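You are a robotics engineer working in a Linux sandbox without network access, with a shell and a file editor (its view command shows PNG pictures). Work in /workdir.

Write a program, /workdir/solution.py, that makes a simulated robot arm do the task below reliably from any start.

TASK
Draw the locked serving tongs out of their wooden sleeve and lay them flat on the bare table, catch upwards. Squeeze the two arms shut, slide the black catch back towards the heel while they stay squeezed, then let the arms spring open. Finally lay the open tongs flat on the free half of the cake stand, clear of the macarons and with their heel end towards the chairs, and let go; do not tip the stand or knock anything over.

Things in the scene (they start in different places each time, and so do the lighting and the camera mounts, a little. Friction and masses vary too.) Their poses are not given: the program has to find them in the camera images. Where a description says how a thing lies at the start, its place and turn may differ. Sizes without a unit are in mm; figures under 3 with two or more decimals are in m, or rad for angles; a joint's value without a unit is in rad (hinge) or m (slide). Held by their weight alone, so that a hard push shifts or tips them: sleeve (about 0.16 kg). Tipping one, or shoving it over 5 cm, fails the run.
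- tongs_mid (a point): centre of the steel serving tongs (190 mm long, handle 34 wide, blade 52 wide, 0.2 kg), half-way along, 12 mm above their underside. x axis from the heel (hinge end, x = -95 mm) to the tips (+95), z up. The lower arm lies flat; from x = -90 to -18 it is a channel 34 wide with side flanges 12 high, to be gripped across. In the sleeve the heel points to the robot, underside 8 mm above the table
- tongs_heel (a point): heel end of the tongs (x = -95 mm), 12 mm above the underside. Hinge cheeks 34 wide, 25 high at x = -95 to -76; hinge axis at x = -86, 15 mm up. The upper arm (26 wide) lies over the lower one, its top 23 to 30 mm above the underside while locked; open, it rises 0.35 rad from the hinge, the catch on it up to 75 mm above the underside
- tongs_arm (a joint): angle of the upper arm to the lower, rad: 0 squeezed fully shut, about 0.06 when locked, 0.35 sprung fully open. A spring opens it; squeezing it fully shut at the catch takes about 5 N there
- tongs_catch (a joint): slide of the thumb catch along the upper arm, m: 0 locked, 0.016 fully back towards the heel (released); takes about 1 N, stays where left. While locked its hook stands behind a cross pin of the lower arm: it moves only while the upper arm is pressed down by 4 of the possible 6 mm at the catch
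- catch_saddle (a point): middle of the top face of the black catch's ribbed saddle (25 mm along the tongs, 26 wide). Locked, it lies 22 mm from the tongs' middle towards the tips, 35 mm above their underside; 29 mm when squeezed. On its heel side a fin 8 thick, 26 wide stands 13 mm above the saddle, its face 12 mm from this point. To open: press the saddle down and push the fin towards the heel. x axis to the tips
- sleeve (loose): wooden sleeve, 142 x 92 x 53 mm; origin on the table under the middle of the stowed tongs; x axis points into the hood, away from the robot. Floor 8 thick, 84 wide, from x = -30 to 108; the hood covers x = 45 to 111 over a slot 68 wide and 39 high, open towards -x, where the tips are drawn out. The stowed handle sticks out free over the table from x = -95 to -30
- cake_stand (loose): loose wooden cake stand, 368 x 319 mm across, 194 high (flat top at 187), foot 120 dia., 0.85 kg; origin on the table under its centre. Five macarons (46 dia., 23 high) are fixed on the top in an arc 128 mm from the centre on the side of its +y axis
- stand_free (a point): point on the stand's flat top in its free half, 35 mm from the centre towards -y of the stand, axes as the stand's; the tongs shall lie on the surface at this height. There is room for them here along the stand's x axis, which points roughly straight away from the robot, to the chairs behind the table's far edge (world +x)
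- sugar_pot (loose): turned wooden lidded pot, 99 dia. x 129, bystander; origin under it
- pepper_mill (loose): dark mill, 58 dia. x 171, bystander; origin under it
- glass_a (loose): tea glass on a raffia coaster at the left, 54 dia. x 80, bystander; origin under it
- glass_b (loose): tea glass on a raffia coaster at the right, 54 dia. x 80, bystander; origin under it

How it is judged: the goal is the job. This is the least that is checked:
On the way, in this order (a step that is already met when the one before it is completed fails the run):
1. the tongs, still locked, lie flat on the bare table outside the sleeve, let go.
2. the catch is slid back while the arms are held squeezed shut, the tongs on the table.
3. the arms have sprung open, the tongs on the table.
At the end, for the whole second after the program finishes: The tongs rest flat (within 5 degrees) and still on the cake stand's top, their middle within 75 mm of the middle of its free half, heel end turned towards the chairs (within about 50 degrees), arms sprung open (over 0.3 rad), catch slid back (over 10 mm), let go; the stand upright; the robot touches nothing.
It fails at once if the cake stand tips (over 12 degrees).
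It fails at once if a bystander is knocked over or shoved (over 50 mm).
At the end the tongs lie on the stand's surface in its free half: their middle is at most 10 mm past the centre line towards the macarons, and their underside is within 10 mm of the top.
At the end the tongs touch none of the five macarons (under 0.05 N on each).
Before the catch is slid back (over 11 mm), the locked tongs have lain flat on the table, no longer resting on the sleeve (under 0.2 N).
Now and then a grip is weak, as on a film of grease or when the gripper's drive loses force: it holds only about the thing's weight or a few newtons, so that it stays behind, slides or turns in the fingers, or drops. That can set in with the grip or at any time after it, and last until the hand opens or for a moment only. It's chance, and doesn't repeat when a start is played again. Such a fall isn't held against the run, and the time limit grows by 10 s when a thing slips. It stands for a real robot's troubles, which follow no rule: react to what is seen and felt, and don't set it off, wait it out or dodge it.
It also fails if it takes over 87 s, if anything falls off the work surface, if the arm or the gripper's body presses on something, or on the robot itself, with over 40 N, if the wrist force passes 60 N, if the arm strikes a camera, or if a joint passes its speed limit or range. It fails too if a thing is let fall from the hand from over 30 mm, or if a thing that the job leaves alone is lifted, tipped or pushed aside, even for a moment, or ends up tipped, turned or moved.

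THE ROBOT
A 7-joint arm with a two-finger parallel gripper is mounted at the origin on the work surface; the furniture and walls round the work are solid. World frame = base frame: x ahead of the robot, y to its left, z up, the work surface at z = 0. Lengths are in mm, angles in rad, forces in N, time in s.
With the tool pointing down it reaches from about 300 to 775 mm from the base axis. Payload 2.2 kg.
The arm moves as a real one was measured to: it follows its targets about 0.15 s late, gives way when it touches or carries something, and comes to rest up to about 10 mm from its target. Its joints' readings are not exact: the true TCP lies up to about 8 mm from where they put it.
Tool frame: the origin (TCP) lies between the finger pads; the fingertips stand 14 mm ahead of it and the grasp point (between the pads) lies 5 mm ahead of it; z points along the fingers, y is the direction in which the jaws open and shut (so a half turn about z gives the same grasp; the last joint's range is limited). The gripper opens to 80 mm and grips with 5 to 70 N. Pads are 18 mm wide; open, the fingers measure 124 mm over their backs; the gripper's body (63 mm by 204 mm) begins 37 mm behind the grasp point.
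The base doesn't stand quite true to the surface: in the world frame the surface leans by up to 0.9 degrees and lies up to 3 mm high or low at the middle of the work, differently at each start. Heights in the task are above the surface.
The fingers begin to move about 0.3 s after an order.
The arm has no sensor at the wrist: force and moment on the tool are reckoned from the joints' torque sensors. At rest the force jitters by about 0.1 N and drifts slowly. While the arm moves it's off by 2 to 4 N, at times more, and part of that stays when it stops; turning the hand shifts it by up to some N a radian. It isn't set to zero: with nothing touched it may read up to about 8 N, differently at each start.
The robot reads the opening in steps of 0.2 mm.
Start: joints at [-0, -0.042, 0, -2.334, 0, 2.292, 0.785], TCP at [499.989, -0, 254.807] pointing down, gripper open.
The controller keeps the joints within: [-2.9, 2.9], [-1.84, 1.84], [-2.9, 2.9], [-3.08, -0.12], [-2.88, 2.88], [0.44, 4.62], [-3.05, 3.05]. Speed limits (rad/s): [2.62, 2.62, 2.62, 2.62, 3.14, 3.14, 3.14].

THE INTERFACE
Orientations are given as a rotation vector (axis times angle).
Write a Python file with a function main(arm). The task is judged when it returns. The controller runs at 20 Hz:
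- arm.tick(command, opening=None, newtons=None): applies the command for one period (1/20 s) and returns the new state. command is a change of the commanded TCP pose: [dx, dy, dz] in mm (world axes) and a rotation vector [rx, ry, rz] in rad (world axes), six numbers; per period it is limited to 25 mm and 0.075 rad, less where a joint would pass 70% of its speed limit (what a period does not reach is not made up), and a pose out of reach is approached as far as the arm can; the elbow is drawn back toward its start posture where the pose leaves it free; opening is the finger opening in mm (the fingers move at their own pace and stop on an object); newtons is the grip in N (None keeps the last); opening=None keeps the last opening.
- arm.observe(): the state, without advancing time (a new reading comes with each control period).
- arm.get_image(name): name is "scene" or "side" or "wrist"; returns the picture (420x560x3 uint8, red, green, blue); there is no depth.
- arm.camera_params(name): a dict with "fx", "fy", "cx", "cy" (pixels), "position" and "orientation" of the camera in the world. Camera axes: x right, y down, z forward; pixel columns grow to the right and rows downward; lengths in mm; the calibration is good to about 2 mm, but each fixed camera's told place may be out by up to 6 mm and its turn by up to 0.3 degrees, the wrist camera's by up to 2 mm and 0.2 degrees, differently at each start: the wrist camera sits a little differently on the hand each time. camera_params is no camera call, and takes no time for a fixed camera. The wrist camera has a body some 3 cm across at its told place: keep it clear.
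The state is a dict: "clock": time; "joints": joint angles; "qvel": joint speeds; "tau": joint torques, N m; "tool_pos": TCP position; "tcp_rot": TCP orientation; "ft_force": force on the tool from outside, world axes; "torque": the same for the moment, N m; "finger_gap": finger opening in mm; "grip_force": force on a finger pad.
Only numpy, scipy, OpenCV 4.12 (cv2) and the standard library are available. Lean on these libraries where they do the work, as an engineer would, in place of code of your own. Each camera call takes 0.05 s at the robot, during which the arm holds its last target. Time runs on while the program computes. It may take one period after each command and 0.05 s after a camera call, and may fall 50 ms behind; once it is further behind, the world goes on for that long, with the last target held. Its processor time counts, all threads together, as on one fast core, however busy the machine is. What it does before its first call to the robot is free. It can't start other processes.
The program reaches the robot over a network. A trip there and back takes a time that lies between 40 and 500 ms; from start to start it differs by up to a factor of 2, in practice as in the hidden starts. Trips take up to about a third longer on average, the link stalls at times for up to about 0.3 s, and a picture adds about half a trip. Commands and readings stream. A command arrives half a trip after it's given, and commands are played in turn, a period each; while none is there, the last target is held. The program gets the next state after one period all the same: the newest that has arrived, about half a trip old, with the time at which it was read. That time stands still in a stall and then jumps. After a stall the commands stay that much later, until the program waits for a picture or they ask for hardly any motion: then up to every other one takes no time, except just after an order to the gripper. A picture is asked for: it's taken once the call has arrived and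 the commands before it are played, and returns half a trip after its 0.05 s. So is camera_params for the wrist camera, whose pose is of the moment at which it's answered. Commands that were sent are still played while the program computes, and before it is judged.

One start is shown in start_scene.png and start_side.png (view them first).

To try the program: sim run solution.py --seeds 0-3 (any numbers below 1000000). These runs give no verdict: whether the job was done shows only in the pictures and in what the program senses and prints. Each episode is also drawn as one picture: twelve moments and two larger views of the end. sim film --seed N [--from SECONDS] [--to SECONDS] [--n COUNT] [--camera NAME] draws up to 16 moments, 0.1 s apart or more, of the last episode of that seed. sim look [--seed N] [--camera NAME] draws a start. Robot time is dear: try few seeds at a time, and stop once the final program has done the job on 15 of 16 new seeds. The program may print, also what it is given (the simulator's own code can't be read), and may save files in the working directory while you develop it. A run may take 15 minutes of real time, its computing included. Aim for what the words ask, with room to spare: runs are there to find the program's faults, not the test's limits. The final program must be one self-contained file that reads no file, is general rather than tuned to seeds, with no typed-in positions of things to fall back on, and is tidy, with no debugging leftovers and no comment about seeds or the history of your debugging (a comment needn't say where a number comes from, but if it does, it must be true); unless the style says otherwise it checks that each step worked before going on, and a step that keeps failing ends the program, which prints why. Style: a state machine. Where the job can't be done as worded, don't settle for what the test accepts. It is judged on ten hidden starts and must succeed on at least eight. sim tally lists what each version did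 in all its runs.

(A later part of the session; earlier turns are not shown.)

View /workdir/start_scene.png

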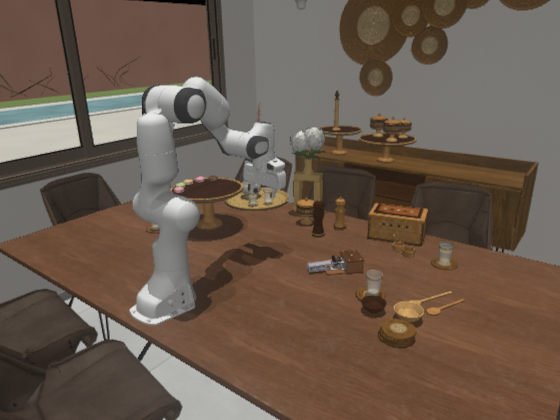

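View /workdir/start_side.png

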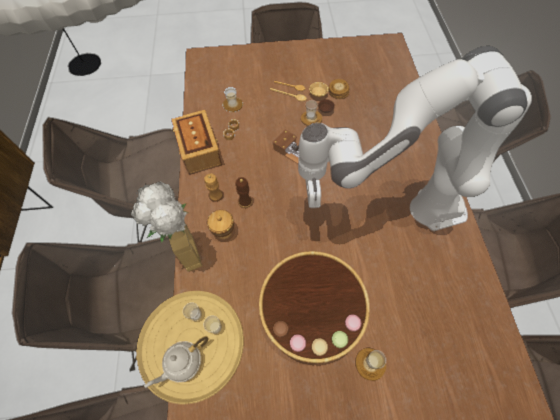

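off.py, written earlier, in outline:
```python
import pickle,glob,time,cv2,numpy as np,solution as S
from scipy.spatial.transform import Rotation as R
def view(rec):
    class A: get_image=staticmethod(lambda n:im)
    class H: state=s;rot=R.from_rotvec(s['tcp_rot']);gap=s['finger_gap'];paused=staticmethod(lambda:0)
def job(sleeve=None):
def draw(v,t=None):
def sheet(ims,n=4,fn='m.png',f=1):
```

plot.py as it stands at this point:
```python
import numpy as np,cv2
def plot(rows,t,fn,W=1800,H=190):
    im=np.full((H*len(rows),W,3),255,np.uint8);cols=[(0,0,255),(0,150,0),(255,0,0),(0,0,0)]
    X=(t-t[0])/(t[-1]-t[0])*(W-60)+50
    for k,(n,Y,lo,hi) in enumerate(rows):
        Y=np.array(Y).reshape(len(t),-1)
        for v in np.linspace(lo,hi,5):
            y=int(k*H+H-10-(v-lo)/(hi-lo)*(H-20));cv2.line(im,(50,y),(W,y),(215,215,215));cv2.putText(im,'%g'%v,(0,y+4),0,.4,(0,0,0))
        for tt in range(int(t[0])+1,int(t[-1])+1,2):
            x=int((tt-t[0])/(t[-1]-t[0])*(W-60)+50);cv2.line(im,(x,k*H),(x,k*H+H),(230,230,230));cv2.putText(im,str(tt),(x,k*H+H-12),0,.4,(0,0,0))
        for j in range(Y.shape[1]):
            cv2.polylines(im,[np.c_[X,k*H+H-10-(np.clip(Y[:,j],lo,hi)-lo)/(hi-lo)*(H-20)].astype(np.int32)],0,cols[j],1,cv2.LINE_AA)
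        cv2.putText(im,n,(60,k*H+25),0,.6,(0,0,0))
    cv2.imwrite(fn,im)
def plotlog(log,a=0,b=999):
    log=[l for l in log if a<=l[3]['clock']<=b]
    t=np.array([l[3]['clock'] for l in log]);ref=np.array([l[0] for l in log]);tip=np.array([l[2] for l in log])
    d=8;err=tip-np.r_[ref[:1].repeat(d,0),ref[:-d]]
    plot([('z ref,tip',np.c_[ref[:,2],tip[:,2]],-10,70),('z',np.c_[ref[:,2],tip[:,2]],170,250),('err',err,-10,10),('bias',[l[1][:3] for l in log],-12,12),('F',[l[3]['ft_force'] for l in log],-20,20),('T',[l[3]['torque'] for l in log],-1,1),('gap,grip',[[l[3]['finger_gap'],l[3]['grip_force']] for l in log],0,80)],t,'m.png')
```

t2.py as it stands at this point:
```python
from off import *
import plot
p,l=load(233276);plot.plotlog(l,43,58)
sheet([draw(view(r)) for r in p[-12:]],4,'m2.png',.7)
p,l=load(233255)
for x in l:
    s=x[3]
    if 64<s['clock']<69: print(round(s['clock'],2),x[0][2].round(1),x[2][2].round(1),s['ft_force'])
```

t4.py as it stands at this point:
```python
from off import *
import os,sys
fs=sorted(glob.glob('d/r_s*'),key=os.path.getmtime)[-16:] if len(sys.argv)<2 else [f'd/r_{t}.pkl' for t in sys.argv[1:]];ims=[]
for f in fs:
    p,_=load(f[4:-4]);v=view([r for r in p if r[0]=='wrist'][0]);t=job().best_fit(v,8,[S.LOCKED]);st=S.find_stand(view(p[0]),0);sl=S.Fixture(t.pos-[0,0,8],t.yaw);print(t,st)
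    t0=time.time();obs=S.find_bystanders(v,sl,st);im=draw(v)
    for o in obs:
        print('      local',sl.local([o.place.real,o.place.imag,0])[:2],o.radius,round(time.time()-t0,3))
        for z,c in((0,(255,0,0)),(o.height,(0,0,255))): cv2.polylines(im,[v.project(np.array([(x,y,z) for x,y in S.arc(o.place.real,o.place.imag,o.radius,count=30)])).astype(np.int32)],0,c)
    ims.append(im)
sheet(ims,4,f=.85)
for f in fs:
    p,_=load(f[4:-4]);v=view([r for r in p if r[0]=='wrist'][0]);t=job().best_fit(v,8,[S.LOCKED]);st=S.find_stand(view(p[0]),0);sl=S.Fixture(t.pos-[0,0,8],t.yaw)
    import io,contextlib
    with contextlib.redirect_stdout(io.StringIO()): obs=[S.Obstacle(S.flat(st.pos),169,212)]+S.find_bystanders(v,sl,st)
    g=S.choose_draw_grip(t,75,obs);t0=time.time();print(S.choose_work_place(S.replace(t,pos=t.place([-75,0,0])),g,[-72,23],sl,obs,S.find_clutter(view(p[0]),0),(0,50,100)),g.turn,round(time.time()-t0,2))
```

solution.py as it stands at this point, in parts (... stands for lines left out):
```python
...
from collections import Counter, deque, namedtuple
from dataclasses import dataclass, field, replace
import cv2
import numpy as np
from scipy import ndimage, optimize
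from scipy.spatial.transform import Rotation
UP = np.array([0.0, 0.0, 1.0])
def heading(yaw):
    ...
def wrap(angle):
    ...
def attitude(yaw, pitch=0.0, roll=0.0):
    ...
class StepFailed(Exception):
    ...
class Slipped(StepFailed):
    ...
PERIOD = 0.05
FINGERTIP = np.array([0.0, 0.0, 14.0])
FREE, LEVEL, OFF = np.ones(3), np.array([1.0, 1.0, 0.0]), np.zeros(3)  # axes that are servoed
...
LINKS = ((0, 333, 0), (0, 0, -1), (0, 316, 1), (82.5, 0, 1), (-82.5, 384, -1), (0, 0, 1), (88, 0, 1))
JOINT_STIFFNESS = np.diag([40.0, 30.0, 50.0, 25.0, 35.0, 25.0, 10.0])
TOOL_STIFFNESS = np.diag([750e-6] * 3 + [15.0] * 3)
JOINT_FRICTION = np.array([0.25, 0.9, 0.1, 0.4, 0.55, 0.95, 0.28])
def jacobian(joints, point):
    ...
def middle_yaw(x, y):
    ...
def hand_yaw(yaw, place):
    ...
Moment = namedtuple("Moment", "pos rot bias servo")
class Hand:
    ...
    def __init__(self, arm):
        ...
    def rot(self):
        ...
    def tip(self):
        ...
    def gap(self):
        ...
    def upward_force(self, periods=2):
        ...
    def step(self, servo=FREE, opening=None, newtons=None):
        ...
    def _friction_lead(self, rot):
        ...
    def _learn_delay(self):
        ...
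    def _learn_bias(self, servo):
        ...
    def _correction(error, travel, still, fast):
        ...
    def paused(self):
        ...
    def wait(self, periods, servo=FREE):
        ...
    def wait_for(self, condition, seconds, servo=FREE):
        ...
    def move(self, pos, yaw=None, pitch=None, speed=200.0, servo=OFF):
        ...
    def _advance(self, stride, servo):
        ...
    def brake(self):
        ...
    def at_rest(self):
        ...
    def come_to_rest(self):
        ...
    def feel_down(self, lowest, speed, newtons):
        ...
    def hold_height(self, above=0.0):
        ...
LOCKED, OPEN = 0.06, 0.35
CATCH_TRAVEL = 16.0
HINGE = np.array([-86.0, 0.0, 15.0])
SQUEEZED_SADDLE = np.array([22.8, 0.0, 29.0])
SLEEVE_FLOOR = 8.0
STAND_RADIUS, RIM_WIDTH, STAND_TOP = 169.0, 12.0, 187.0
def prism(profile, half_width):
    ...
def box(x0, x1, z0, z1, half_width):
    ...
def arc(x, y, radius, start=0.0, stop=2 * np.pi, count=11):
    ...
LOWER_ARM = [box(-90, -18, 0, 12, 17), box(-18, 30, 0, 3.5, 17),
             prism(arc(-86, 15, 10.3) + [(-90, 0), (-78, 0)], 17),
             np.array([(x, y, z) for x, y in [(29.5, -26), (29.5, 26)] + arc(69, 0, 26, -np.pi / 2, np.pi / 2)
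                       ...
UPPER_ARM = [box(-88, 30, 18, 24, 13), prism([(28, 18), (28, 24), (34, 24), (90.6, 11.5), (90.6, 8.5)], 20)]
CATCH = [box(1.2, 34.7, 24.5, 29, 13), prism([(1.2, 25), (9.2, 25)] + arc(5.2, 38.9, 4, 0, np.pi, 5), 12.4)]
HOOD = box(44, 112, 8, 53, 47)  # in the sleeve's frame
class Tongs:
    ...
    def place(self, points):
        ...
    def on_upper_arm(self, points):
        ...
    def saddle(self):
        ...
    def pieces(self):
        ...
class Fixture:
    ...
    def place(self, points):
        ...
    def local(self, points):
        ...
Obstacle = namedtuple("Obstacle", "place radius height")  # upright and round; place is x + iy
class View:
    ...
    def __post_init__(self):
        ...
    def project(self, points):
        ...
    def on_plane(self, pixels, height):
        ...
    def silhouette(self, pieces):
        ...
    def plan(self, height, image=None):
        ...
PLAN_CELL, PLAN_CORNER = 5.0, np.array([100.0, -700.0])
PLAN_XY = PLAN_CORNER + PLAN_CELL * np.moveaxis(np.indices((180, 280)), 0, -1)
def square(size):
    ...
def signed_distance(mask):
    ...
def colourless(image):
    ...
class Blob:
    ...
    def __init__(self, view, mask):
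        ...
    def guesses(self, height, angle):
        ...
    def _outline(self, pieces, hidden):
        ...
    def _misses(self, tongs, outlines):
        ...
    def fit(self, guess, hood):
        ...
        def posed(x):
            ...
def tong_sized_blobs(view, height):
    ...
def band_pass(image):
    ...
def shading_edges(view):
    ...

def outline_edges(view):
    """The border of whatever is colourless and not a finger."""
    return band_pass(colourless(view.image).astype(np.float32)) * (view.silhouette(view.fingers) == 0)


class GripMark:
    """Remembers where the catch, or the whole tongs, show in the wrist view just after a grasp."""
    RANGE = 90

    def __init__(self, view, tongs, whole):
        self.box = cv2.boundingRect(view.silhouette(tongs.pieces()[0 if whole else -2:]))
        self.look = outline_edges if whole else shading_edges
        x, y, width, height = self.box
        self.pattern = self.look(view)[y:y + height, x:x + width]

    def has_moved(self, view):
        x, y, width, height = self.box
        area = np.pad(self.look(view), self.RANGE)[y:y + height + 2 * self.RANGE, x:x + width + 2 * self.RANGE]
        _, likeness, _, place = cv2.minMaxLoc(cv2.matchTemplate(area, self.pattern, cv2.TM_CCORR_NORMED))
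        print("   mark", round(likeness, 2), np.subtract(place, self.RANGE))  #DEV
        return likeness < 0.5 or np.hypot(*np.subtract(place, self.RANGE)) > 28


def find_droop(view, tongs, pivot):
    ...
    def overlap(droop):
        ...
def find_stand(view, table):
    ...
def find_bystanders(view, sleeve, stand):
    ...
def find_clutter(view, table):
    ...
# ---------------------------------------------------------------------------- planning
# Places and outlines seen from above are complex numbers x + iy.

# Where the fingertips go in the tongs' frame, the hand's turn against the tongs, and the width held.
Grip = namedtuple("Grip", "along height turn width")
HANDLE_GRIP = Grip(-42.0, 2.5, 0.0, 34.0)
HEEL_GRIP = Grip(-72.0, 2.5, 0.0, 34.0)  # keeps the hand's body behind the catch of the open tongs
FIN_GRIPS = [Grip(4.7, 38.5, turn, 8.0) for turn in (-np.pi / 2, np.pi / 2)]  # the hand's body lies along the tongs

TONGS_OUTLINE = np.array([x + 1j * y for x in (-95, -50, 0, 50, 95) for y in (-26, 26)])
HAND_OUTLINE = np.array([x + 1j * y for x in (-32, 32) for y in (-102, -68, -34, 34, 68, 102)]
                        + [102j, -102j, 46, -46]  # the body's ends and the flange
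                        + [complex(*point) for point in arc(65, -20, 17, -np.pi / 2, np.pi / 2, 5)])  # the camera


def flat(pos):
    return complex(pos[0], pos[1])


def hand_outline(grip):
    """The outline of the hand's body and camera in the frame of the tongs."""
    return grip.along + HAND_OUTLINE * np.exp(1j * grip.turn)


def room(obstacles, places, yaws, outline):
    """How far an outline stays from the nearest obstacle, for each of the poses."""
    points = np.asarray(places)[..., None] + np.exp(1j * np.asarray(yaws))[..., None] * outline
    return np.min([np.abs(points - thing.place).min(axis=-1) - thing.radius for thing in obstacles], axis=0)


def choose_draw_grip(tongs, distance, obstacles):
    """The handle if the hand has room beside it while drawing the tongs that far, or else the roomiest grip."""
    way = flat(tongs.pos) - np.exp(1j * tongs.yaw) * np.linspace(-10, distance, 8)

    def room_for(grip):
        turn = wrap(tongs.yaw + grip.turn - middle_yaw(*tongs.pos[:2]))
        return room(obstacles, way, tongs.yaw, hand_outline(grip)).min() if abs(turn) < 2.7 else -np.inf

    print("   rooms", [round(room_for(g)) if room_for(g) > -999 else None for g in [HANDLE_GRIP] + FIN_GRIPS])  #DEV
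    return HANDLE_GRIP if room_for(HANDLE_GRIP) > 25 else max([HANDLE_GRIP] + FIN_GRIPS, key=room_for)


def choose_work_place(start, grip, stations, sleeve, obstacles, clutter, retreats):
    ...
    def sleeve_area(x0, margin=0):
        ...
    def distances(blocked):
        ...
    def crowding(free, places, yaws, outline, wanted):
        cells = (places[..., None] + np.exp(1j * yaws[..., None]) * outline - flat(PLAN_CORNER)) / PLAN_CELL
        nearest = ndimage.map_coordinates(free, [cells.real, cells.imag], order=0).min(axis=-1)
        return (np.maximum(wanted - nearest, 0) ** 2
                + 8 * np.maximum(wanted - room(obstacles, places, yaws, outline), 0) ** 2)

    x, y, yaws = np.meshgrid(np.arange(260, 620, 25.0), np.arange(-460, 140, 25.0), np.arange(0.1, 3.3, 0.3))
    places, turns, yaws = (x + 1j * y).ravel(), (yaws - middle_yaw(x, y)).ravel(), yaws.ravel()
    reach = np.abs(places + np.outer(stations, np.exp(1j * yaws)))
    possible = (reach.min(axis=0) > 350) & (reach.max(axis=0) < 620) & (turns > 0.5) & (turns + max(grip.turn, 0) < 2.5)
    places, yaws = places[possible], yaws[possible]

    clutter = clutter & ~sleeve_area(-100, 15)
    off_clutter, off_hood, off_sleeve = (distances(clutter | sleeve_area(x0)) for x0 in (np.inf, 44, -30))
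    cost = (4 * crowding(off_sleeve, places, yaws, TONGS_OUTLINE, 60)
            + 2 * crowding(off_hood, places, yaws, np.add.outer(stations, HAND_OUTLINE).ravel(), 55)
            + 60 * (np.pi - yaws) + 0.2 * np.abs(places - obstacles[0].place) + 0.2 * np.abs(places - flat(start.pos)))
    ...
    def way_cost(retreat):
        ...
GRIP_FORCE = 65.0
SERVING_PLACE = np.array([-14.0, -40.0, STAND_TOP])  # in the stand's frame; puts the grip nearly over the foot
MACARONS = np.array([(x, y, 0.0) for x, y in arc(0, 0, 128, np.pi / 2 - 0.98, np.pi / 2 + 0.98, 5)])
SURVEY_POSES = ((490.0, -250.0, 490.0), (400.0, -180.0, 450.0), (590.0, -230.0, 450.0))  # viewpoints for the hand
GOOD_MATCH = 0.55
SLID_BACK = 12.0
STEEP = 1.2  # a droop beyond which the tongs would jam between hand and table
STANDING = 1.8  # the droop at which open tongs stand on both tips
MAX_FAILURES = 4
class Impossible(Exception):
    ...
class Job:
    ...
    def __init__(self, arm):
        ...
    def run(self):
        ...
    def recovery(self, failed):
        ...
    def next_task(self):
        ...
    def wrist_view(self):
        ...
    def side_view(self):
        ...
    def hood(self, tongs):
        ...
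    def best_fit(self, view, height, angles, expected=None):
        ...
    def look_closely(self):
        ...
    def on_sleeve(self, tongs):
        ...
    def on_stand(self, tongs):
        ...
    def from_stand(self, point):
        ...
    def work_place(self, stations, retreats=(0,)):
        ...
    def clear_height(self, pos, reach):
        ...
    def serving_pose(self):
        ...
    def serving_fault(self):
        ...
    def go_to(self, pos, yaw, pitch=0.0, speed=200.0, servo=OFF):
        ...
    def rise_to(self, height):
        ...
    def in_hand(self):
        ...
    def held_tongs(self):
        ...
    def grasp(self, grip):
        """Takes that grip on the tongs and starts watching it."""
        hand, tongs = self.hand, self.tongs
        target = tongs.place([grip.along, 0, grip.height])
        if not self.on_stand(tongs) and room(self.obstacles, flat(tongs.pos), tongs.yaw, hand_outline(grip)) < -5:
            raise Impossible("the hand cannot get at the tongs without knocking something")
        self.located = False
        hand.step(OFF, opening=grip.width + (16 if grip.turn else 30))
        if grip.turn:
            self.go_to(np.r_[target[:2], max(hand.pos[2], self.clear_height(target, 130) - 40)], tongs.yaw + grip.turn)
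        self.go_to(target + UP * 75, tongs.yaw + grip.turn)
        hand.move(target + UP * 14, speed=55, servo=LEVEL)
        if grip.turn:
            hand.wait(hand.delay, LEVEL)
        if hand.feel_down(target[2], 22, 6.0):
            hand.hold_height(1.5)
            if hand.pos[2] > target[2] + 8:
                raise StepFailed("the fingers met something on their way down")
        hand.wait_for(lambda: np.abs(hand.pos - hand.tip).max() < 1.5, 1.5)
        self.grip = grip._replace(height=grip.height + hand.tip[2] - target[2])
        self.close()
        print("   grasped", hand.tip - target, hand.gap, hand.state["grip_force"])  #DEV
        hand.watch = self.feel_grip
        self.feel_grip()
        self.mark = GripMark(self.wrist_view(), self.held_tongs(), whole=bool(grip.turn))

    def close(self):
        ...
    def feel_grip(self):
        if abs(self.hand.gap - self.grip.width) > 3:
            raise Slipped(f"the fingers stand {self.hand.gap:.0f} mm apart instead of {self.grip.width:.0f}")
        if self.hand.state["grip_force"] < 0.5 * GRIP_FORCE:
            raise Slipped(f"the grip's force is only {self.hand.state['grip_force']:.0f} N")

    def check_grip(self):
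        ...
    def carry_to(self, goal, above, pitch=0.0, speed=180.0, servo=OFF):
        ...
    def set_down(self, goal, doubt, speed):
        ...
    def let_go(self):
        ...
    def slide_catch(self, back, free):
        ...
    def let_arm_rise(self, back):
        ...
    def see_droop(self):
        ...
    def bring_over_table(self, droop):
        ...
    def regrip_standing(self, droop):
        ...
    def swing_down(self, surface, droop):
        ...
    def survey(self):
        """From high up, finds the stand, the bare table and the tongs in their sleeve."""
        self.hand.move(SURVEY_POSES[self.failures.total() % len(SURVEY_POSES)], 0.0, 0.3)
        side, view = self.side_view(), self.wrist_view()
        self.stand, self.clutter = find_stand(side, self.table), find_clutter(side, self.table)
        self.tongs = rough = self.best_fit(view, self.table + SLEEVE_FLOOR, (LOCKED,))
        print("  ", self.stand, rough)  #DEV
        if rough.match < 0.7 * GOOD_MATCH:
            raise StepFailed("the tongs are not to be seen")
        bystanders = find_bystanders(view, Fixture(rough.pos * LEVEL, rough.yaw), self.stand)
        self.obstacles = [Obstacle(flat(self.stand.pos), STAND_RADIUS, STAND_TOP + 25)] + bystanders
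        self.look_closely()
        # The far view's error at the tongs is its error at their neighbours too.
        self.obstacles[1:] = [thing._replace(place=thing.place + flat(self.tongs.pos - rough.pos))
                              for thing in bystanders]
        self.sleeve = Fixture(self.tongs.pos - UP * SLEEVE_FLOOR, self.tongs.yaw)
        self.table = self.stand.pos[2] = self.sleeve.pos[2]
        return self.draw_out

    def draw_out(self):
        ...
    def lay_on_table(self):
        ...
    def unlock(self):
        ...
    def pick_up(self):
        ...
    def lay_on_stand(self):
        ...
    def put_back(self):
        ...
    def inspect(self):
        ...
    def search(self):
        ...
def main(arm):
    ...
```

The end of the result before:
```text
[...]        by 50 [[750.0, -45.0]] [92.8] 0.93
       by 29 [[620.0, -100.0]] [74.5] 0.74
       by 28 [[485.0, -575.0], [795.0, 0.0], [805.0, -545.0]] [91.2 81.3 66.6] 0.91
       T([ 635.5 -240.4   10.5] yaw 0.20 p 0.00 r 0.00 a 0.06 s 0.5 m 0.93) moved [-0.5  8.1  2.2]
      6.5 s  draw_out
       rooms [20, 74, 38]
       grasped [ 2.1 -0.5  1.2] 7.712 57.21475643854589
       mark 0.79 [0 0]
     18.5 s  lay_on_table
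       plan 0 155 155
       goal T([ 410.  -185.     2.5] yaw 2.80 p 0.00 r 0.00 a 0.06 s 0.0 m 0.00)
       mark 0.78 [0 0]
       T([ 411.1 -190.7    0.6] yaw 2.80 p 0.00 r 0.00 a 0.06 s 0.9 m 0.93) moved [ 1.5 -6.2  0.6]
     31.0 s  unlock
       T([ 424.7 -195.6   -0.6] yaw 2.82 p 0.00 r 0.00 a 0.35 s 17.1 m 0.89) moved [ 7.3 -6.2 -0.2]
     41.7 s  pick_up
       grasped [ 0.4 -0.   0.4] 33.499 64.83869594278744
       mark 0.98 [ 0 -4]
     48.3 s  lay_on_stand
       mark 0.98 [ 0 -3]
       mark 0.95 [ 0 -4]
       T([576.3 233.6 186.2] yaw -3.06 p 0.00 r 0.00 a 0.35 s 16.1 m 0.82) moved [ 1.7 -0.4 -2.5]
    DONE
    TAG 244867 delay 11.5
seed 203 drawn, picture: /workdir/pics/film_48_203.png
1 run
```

```bash
cd /workdir; cat > t2.py <<'E'
from off import *
import plot
ims=[]
for t in (244846,244852,244974,244867):
    p,l=load(t);ims+=[draw(view(r)) for r in (p[1],p[3],p[4],p[5],p[-1])]
sheet(ims,5,'m2.png',.7)
p,l=load(244852);plot.plotlog(l,0,30)
for t in (244846,244974):
  p,l=load(t);print([(r[4],round(r[3]['clock'],1)) for r in p[3:6]])
p,l=load(244974);print([(round(x[3]['clock'],2),round(x[3]['grip_force'])) for x in l if 44<x[3]['clock']<46.5])
E
python3 t2.py; sim film --seed 229 --from 7 --to 22 --n 12 --camera side
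```

View /workdir/m2.png

View /workdir/m.png

View /workdir/pics/part_8_229.png

```text
[('grasp', 14.1), ('check_grip', 16.9), ('check_grip', 19.4)]
[('grasp', 15.1), ('check_grip', 17.9), ('check_grip', 21.1)]
[(44.08, 64), (44.12, 64), (44.68, 32), (44.73, 32), (44.77, 32), (44.84, 32), (44.89, 32), (44.92, 32), (44.92, 32), (44.95, 32), (45.0, 32), (45.12, 32), (45.17, 32), (45.23, 32), (45.7, 32), (45.78, 32), (45.83, 32), (45.9, 32), (45.95, 32), (46.01, 32), (46.06, 32), (46.1, 32), (46.15, 32), (46.2, 10), (46.25, 10), (46.3, 10), (46.35, 10), (46.4, 10), (46.46, 10)]
picture: /workdir/pics/part_8_229.png
```

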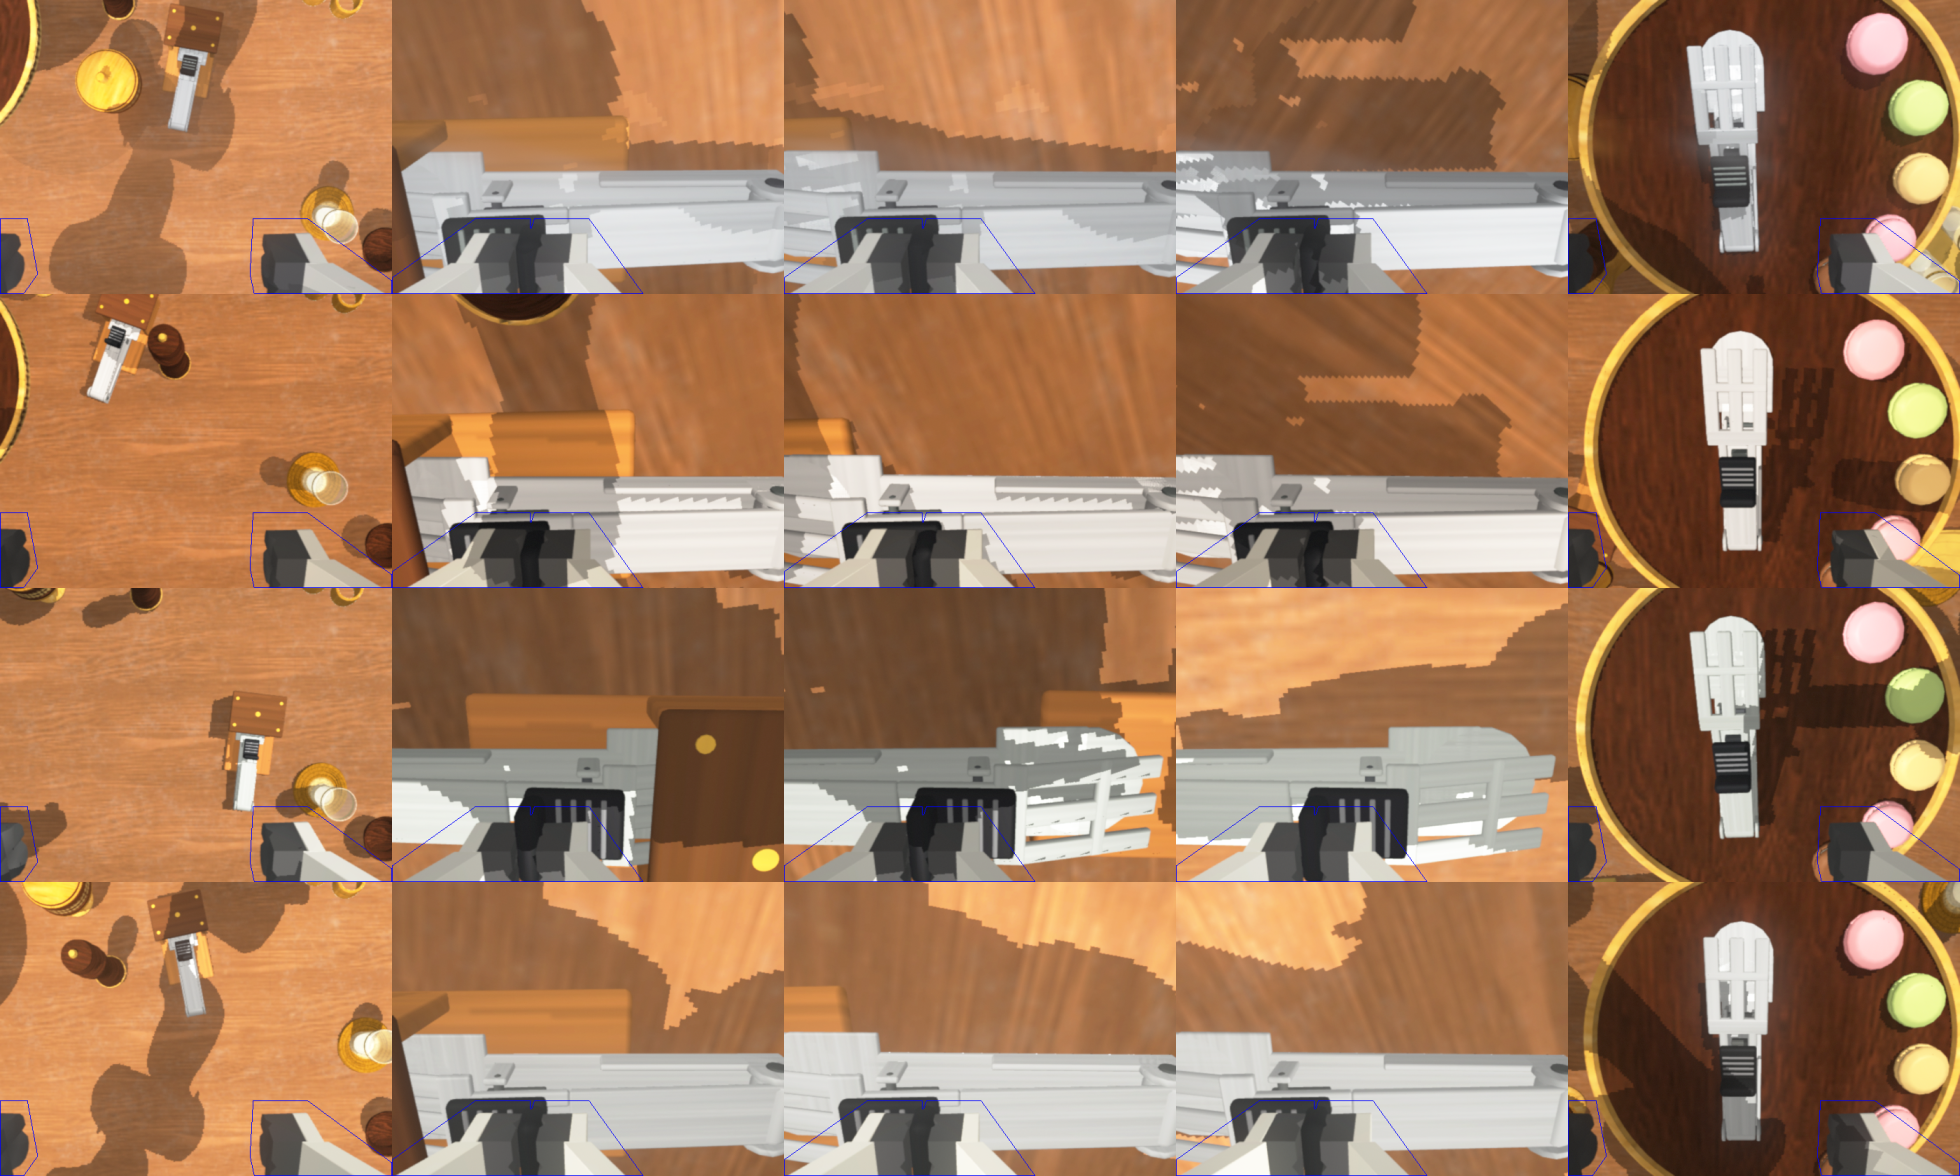

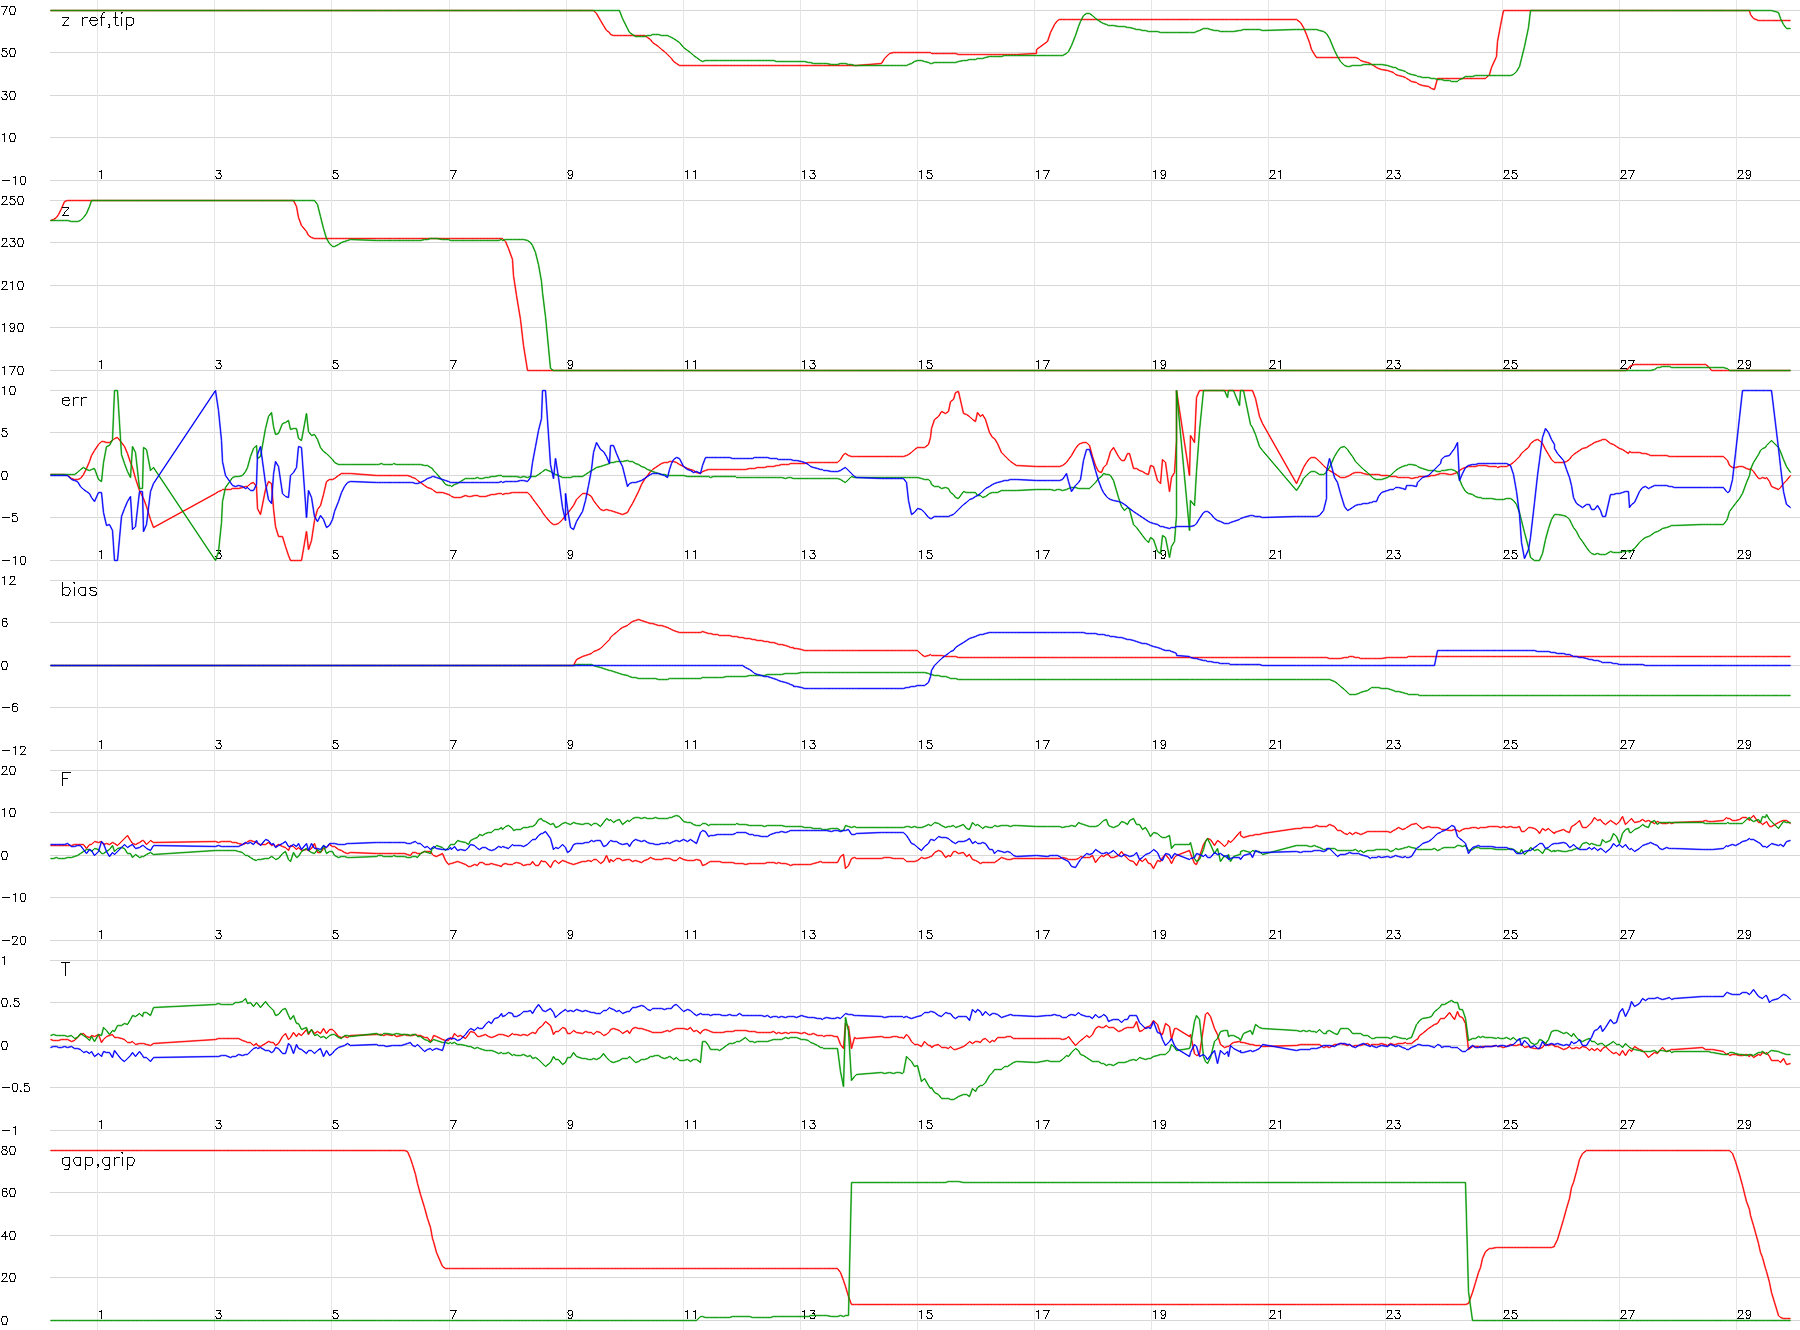

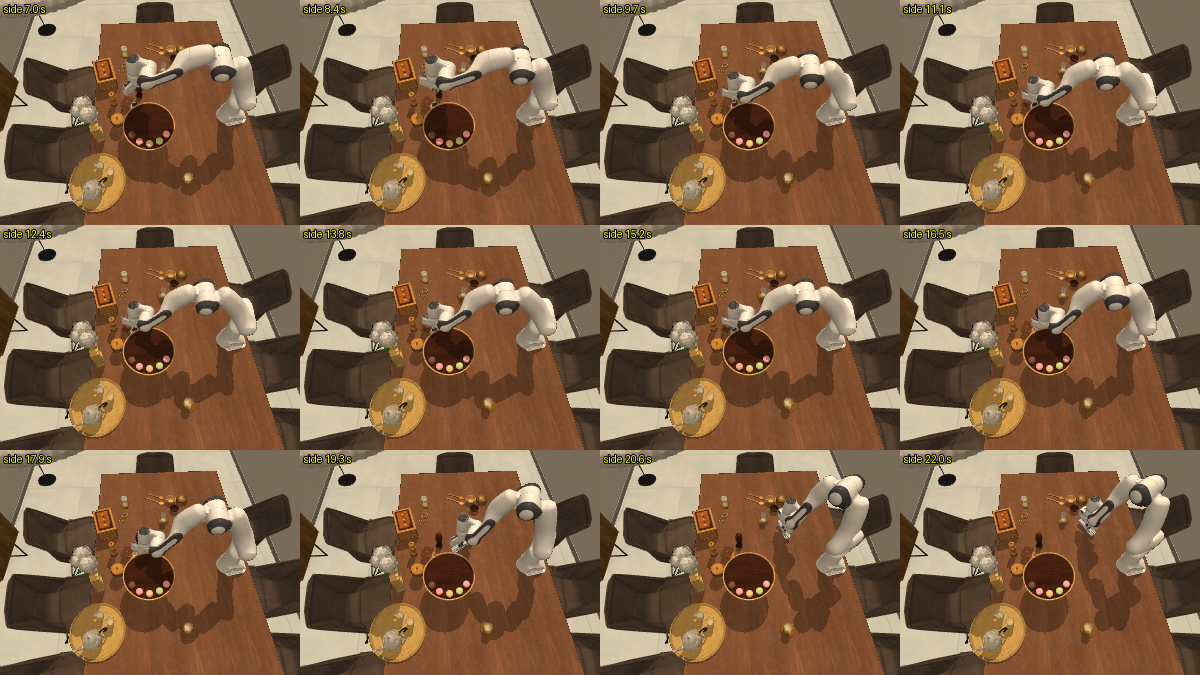

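```bash
cd /workdir; python3 - <<'E'
s=open('solution.py').read()
def rep(a,b):
    global s
    assert s.count(a)==1,(s.count(a),a)
    s=s.replace(a,b)
rep("Grip(4.7, 38.5,","Grip(4.7, 39.5,")
rep('''    """Remembers where the catch, or the whole tongs, show in the wrist view just after a grasp."""''','''    """Remembers where the catch (or the handle, if the catch is held) shows just after a grasp."""''')
rep("def __init__(self, view, tongs, whole):","def __init__(self, view, tongs, by_catch):")
rep("tongs.pieces()[0 if whole else -2:]","tongs.pieces()[:1] if by_catch else tongs.pieces()[-2:]")
rep("outline_edges if whole else","outline_edges if by_catch else")
rep("whole=bool(grip.turn)","by_catch=bool(grip.turn)")
rep("< 0.5 * GRIP_FORCE","< 0.65 * GRIP_FORCE")
rep('''

def flat(pos):''','''WRIST_OUTLINE = np.array([x + 1j * y for x in (-125, -88, -50) for y in (-90, 130)])  # x points away from the base


def flat(pos):''')
rep('''def choose_draw_grip(''','''def wrist_room(obstacles, hand_places):
    """How far the arm's wrist stays from the tall obstacles when the fingertips are at the table."""
    return room([thing for thing in obstacles if thing.height > 160], hand_places, np.angle(hand_places), WRIST_OUTLINE)


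def choose_draw_grip(''')
rep('''        return room(obstacles, way, tongs.yaw, hand_outline(grip)).min() if abs(turn) < 2.7 else -np.inf
''','''        least = room(obstacles, way, tongs.yaw, hand_outline(grip)).min() if abs(turn) < 2.7 else -np.inf
        if grip.turn:
            return least
        return min(least, wrist_room(obstacles, way + grip.along * np.exp(1j * tongs.yaw)).min())
''')
rep('''            + 60 * (np.pi - yaws)''','''            + 16 * np.maximum(45 - wrist_room(obstacles, places + stations[0] * np.exp(1j * yaws)), 0) ** 2
            + 60 * (np.pi - yaws)''')
open('solution.py','w').write(s)
E
cat > t5.py <<'E'
from off import *
for tag in (244846,244852,244974,244867):
    p,l=load(tag);s=p[3][3];r=R.from_rotvec(s['tcp_rot']);turn=np.pi/2 if tag==244974 else -np.pi/2
    rot=r*S.attitude(turn,roll=np.pi);t=S.Tongs(s['tool_pos']+r.apply([0,0,14])-rot.apply([4.7,0,38.5]),rot.as_euler('ZYX')[0])
    m=S.GripMark(view(p[3]),t,True);print(m.box,m.has_moved(view(p[4])),m.has_moved(view(p[5])))
E
python3 t5.py; python3 t4.py | grep -e rooms -e "^(T"; awk 'length>120' solution.py
```

```text
   mark 0.99 [4 2]
   mark 0.98 [-85   2]
(294, 231, 260, 121) False True
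   mark 0.98 [-70  -1]
   mark 0.98 [-24   0]
(294, 231, 261, 122) True False
   mark 1.0 [0 1]
   mark 1.0 [0 1]
(0, 231, 157, 121) False False
   mark 0.99 [-29   0]
   mark 0.98 [-49   0]
(294, 231, 261, 121) True True
   rooms [-35, 21, -15]
(T([ 260.  -310.     0.1] yaw 1.00 p 0.00 r 0.00 a 0.06 s 0.0 m 0.00), 50) -1.5707963267948966 0.03
   rooms [-10, 71, 35]
(T([ 360.  -285.     0.4] yaw 2.50 p 0.00 r 0.00 a 0.06 s 0.0 m 0.00), 0) -1.5707963267948966 0.03
   rooms [-78, -2, 0]
(T([ 260.  -310.    -1.4] yaw 0.70 p 0.00 r 0.00 a 0.06 s 0.0 m 0.00), 0) 1.5707963267948966 0.03
   rooms [54, 60, 31]
(T([ 360.  -135.    -1.4] yaw 2.80 p 0.00 r 0.00 a 0.06 s 0.0 m 0.00), 0) 0.0 0.03
   rooms [99, 59, 59]
(T([ 285.  -260.    -0.6] yaw 2.50 p 0.00 r 0.00 a 0.06 s 0.0 m 0.00), 0) 0.0 0.03
   rooms [55, 75, 111]
(T([ 310.  -210.    -9.8] yaw 2.50 p 0.00 r 0.00 a 0.06 s 0.0 m 0.00), 0) 0.0 0.03
   rooms [2, 22, 58]
(T([ 385. -160.   -3.] yaw 1.30 p 0.00 r 0.00 a 0.06 s 0.0 m 0.00), 0) 1.5707963267948966 0.03
   rooms [13, 33, 69]
(T([435.  -35.   -0.7] yaw 1.60 p 0.00 r 0.00 a 0.06 s 0.0 m 0.00), 0) 1.5707963267948966 0.02
   rooms [84, 155, 134]
(T([ 485.  -235.     0.4] yaw 2.80 p 0.00 r 0.00 a 0.06 s 0.0 m 0.00), 0) 0.0 0.03
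   rooms [62, 37, 37]
(T([ 385.  -185.     0.5] yaw 2.80 p 0.00 r 0.00 a 0.06 s 0.0 m 0.00), 0) 0.0 0.02
   rooms [55, 90, 125]
(T([ 360.  -160.    -5.1] yaw 2.50 p 0.00 r 0.00 a 0.06 s 0.0 m 0.00), 100) 0.0 0.02
   rooms [53, 75, 62]
(T([ 460.  -285.     0.2] yaw 2.20 p 0.00 r 0.00 a 0.06 s 0.0 m 0.00), 0) 0.0 0.03
```

```bash
cd /workdir; python3 - <<'E'
s=open('solution.py').read()
def rep(a,b):
    global s
    assert s.count(a)==1,(s.count(a),a)
    s=s.replace(a,b)
rep('''        self.look = outline_edges''','''        self.axes = np.array([not by_catch, 1])  # a straight handle only shows shifts across itself
        self.look = outline_edges''')
rep("np.hypot(*np.subtract(place, self.RANGE)) > 28","np.hypot(*np.subtract(place, self.RANGE) * self.axes) > 28")
rep("Obstacle(flat(self.stand.pos), STAND_RADIUS, STAND_TOP + 25)","Obstacle(flat(self.stand.pos), STAND_RADIUS + 7, STAND_TOP + 25)")
rep("hand_outline(grip)) < -5:","hand_outline(grip)) < -14:")
open('solution_dev.py','w').write(s)
open('solution.py','w').write(''.join(l for l in s.splitlines(True) if '#DEV' not in l))
E
python3 t5.py; sed -i "s#/workdir/solution.py#/workdir/solution_dev.py#" dev.py; grep -n "print\|DEV" solution.py; awk 'length>120' solution.py; md5sum solution.py; sim run solution.py --seeds 300-307
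```

```text
(294, 231, 260, 121) False False
(294, 231, 261, 122) False False
(0, 231, 157, 121) False False
(294, 231, 261, 121) False False
691:            print(f"{self.hand.state['clock']:5.1f} s  {state.__name__}")
695:                print(f"         {state.__name__} failed: {failure}")
1124:        print(f"Done: the open tongs lie at ({x:.0f}, {y:.0f}) mm on the stand, catch {job.tongs.slide:.0f} mm back.")
1126:        print(f"Giving up: {reason}.")
7930d4f93f1a7cfed0900c10beb73ead  solution.py
seed 300: ran (63.58 s, 0.15 s of it while the program computed)
  peaks (forces smoothed over 0.04 s; joint_speed as a share of its limit): {'wrist_N': 21.26, 'joint_speed': 0.41}
  printed:
      0.1 s  survey
      5.6 s  draw_out
             draw_out failed: the tongs have shifted in the fingers
     12.6 s  put_back
     15.7 s  inspect
     18.3 s  draw_out
     23.7 s  lay_on_table
     33.9 s  unlock
     44.8 s  pick_up
     50.9 s  lay_on_stand
    Done: the open tongs lie at (-14, -41) mm on the stand, catch 16 mm back.
seed 301: ran (79.06 s, 0.62 s of it while the program computed)
  peaks (forces smoothed over 0.04 s; joint_speed as a share of its limit): {'wrist_N': 15.48, 'joint_speed': 0.39}
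  printed:
      0.2 s  survey
      6.3 s  draw_out
     14.0 s  lay_on_table
     23.7 s  unlock
     35.0 s  pick_up
             pick_up failed: the grip's force is only 8 N
     40.2 s  put_back
     43.5 s  inspect
     46.3 s  pick_up
     52.8 s  lay_on_stand
             lay_on_stand failed: the tongs are not seen lying flat where they should
     64.5 s  inspect
             inspect failed: the tongs are not seen lying flat where they should
     65.9 s  search
    Giving up: the tongs are nowhere to be seen lying flat.
seed 302: ran (68.05 s, 0.15 s of it while the program computed)
  peaks (forces smoothed over 0.04 s; joint_speed as a share of its limit): {'wrist_N': 20.08, 'joint_speed': 0.41}
  printed:
      0.2 s  survey
      6.2 s  draw_out
             draw_out failed: the grip's force is only 35 N
     11.2 s  put_back
     14.7 s  inspect
     17.4 s  draw_out
     25.3 s  lay_on_table
     36.1 s  unlock
     47.8 s  pick_up
     54.3 s  lay_on_stand
    Done: the open tongs lie at (-12, -42) mm on the stand, catch 17 mm back.
seed 303: ran (59.48 s, 0.17 s of it while the program computed)
  peaks (forces smoothed over 0.04 s; joint_speed as a share of its limit): {'wrist_N': 15.42, 'joint_speed': 0.44}
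  printed:
      0.2 s  survey
      6.1 s  draw_out
     16.2 s  lay_on_table
     28.1 s  unlock
     38.9 s  pick_up
     45.3 s  lay_on_stand
    Done: the open tongs lie at (-15, -42) mm on the stand, catch 17 mm back.
seed 304: ran (55.38 s, 0.15 s of it while the program computed)
  peaks (forces smoothed over 0.04 s; joint_speed as a share of its limit): {'wrist_N': 17.93, 'joint_speed': 0.41}
  printed:
      0.1 s  survey
      6.5 s  draw_out
     13.9 s  lay_on_table
     25.3 s  unlock
     36.2 s  pick_up
     42.6 s  lay_on_stand
    Done: the open tongs lie at (-11, -38) mm on the stand, catch 16 mm back.
seed 305: ran (53.58 s, 0.14 s of it while the program computed)
  peaks (forces smoothed over 0.04 s; joint_speed as a share of its limit): {'wrist_N': 16.0, 'joint_speed': 0.37}
  printed:
      0.1 s  survey
      6.0 s  draw_out
     13.9 s  lay_on_table
     24.4 s  unlock
     35.2 s  pick_up
     41.4 s  lay_on_stand
    Done: the open tongs lie at (-13, -41) mm on the stand, catch 15 mm back.
seed 306: ran (53.32 s, 0.14 s of it while the program computed)
  peaks (forces smoothed over 0.04 s; joint_speed as a share of its limit): {'wrist_N': 19.97, 'joint_speed': 0.4}
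  printed:
      0.1 s  survey
      6.2 s  draw_out
     13.8 s  lay_on_table
     24.0 s  unlock
     34.7 s  pick_up
     40.9 s  lay_on_stand
    Done: the open tongs lie at (-11, -38) mm on the stand, catch 15 mm back.
seed 307: ran (51.33 s, 0.14 s of it while the program computed)
  peaks (forces smoothed over 0.04 s; joint_speed as a share of its limit): {'wrist_N': 14.72, 'joint_speed': 0.39}
  printed:
      0.1 s  survey
      5.4 s  draw_out
     12.4 s  lay_on_table
     22.9 s  unlock
     33.2 s  pick_up
     39.0 s  lay_on_stand
    Done: the open tongs lie at (-14, -41) mm on the stand, catch 16 mm back.
seed 300 drawn, picture: /workdir/pics/film_57_300.png
seed 301 drawn, picture: /workdir/pics/film_57_301.png
seed 302 drawn, picture: /workdir/pics/film_57_302.png
seed 303 drawn, picture: /workdir/pics/film_57_303.png
seed 304 drawn, picture: /workdir/pics/film_57_304.png
seed 305 drawn, picture: /workdir/pics/film_57_305.png
seed 306 drawn, picture: /workdir/pics/film_57_306.png
seed 307 drawn, picture: /workdir/pics/film_57_307.png
8 run
```

View /workdir/pics/film_57_301.png

```bash
cd /workdir; sim film --seed 301 --from 55 --to 67 --n 12 --camera wrist; grep -n "^def \|^class \|^# ---" solution.py
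```

View /workdir/pics/part_9_301.png

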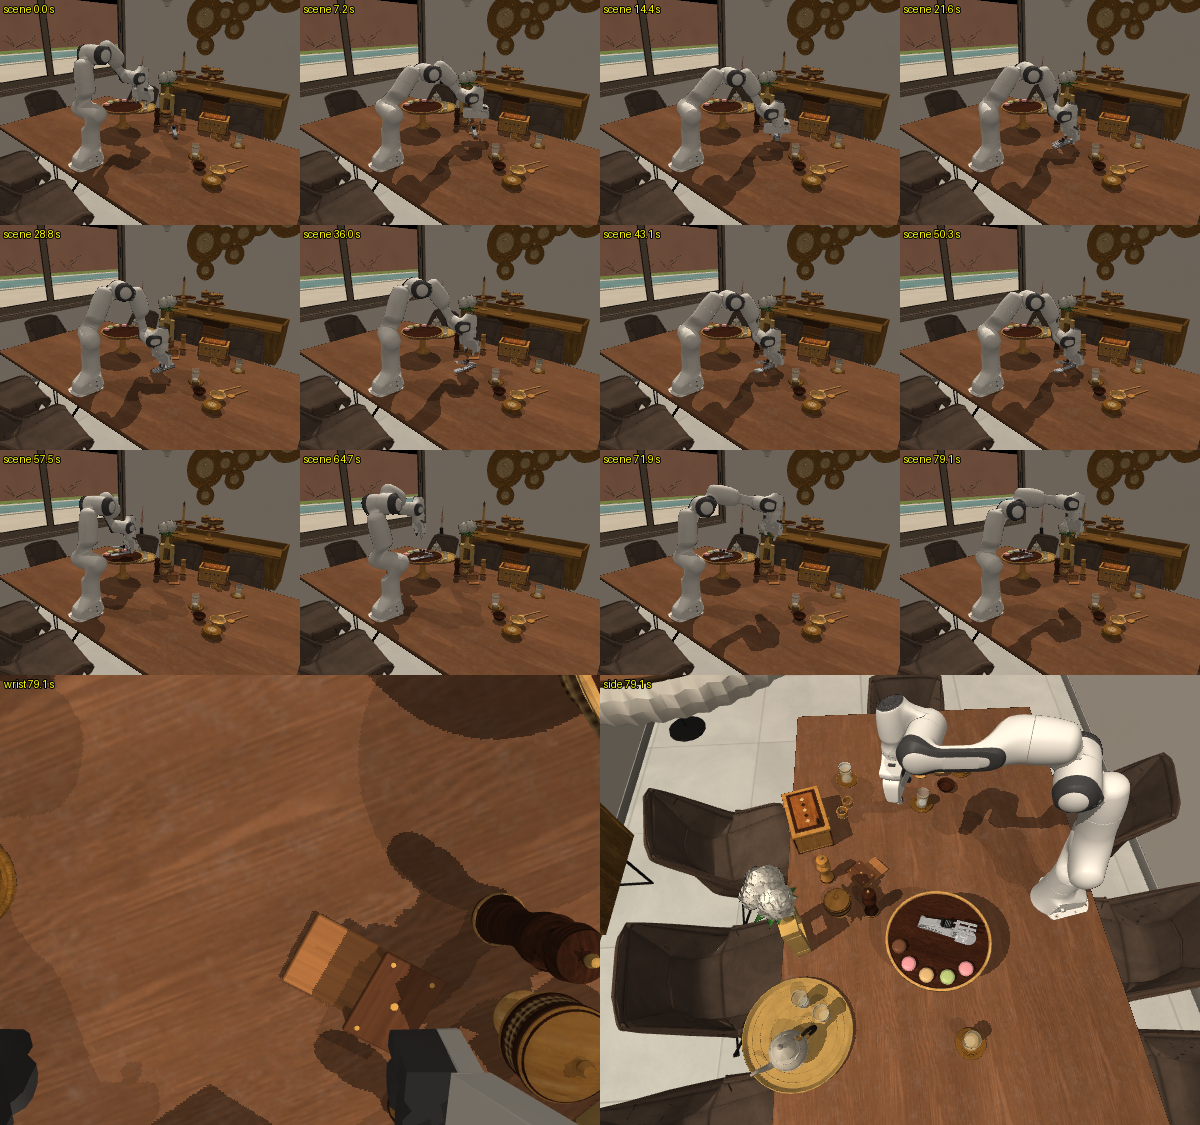

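```text
picture: /workdir/pics/part_9_301.png
18:def heading(yaw):
22:def wrap(angle):
26:def attitude(yaw, pitch=0.0, roll=0.0):
31:class StepFailed(Exception):
35:class Slipped(StepFailed):
39:# ---------------------------------------------------------------------------- motion
51:def jacobian(joints, point):
62:def middle_yaw(x, y):
67:def hand_yaw(yaw, place):
76:class Hand:
232:# ---------------------------------------------------------------------------- shapes
242:def prism(profile, half_width):
246:def box(x0, x1, z0, z1, half_width):
250:def arc(x, y, radius, start=0.0, stop=2 * np.pi, count=11):
265:class Tongs:
291:class Fixture:
306:# ---------------------------------------------------------------------------- vision
309:class View:
347:def square(size):
351:def signed_distance(mask):
356:def colourless(image):
366:class Blob:
445:def tong_sized_blobs(view, height):
453:def band_pass(image):
457:def shading_edges(view):
463:def outline_edges(view):
468:class GripMark:
486:def find_droop(view, tongs, pivot):
499:def find_stand(view, table):
517:def find_bystanders(view, sleeve, stand):
544:def find_clutter(view, table):
553:# ---------------------------------------------------------------------------- planning
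569:def flat(pos):
573:def hand_outline(grip):
578:def room(obstacles, places, yaws, outline):
584:def wrist_room(obstacles, hand_places):
589:def choose_draw_grip(tongs, distance, obstacles):
603:def choose_work_place(start, grip, stations, sleeve, obstacles, clutter, retreats):
652:# ---------------------------------------------------------------------------- the job
665:class Impossible(Exception):
669:class Job:
1119:def main(arm):
```

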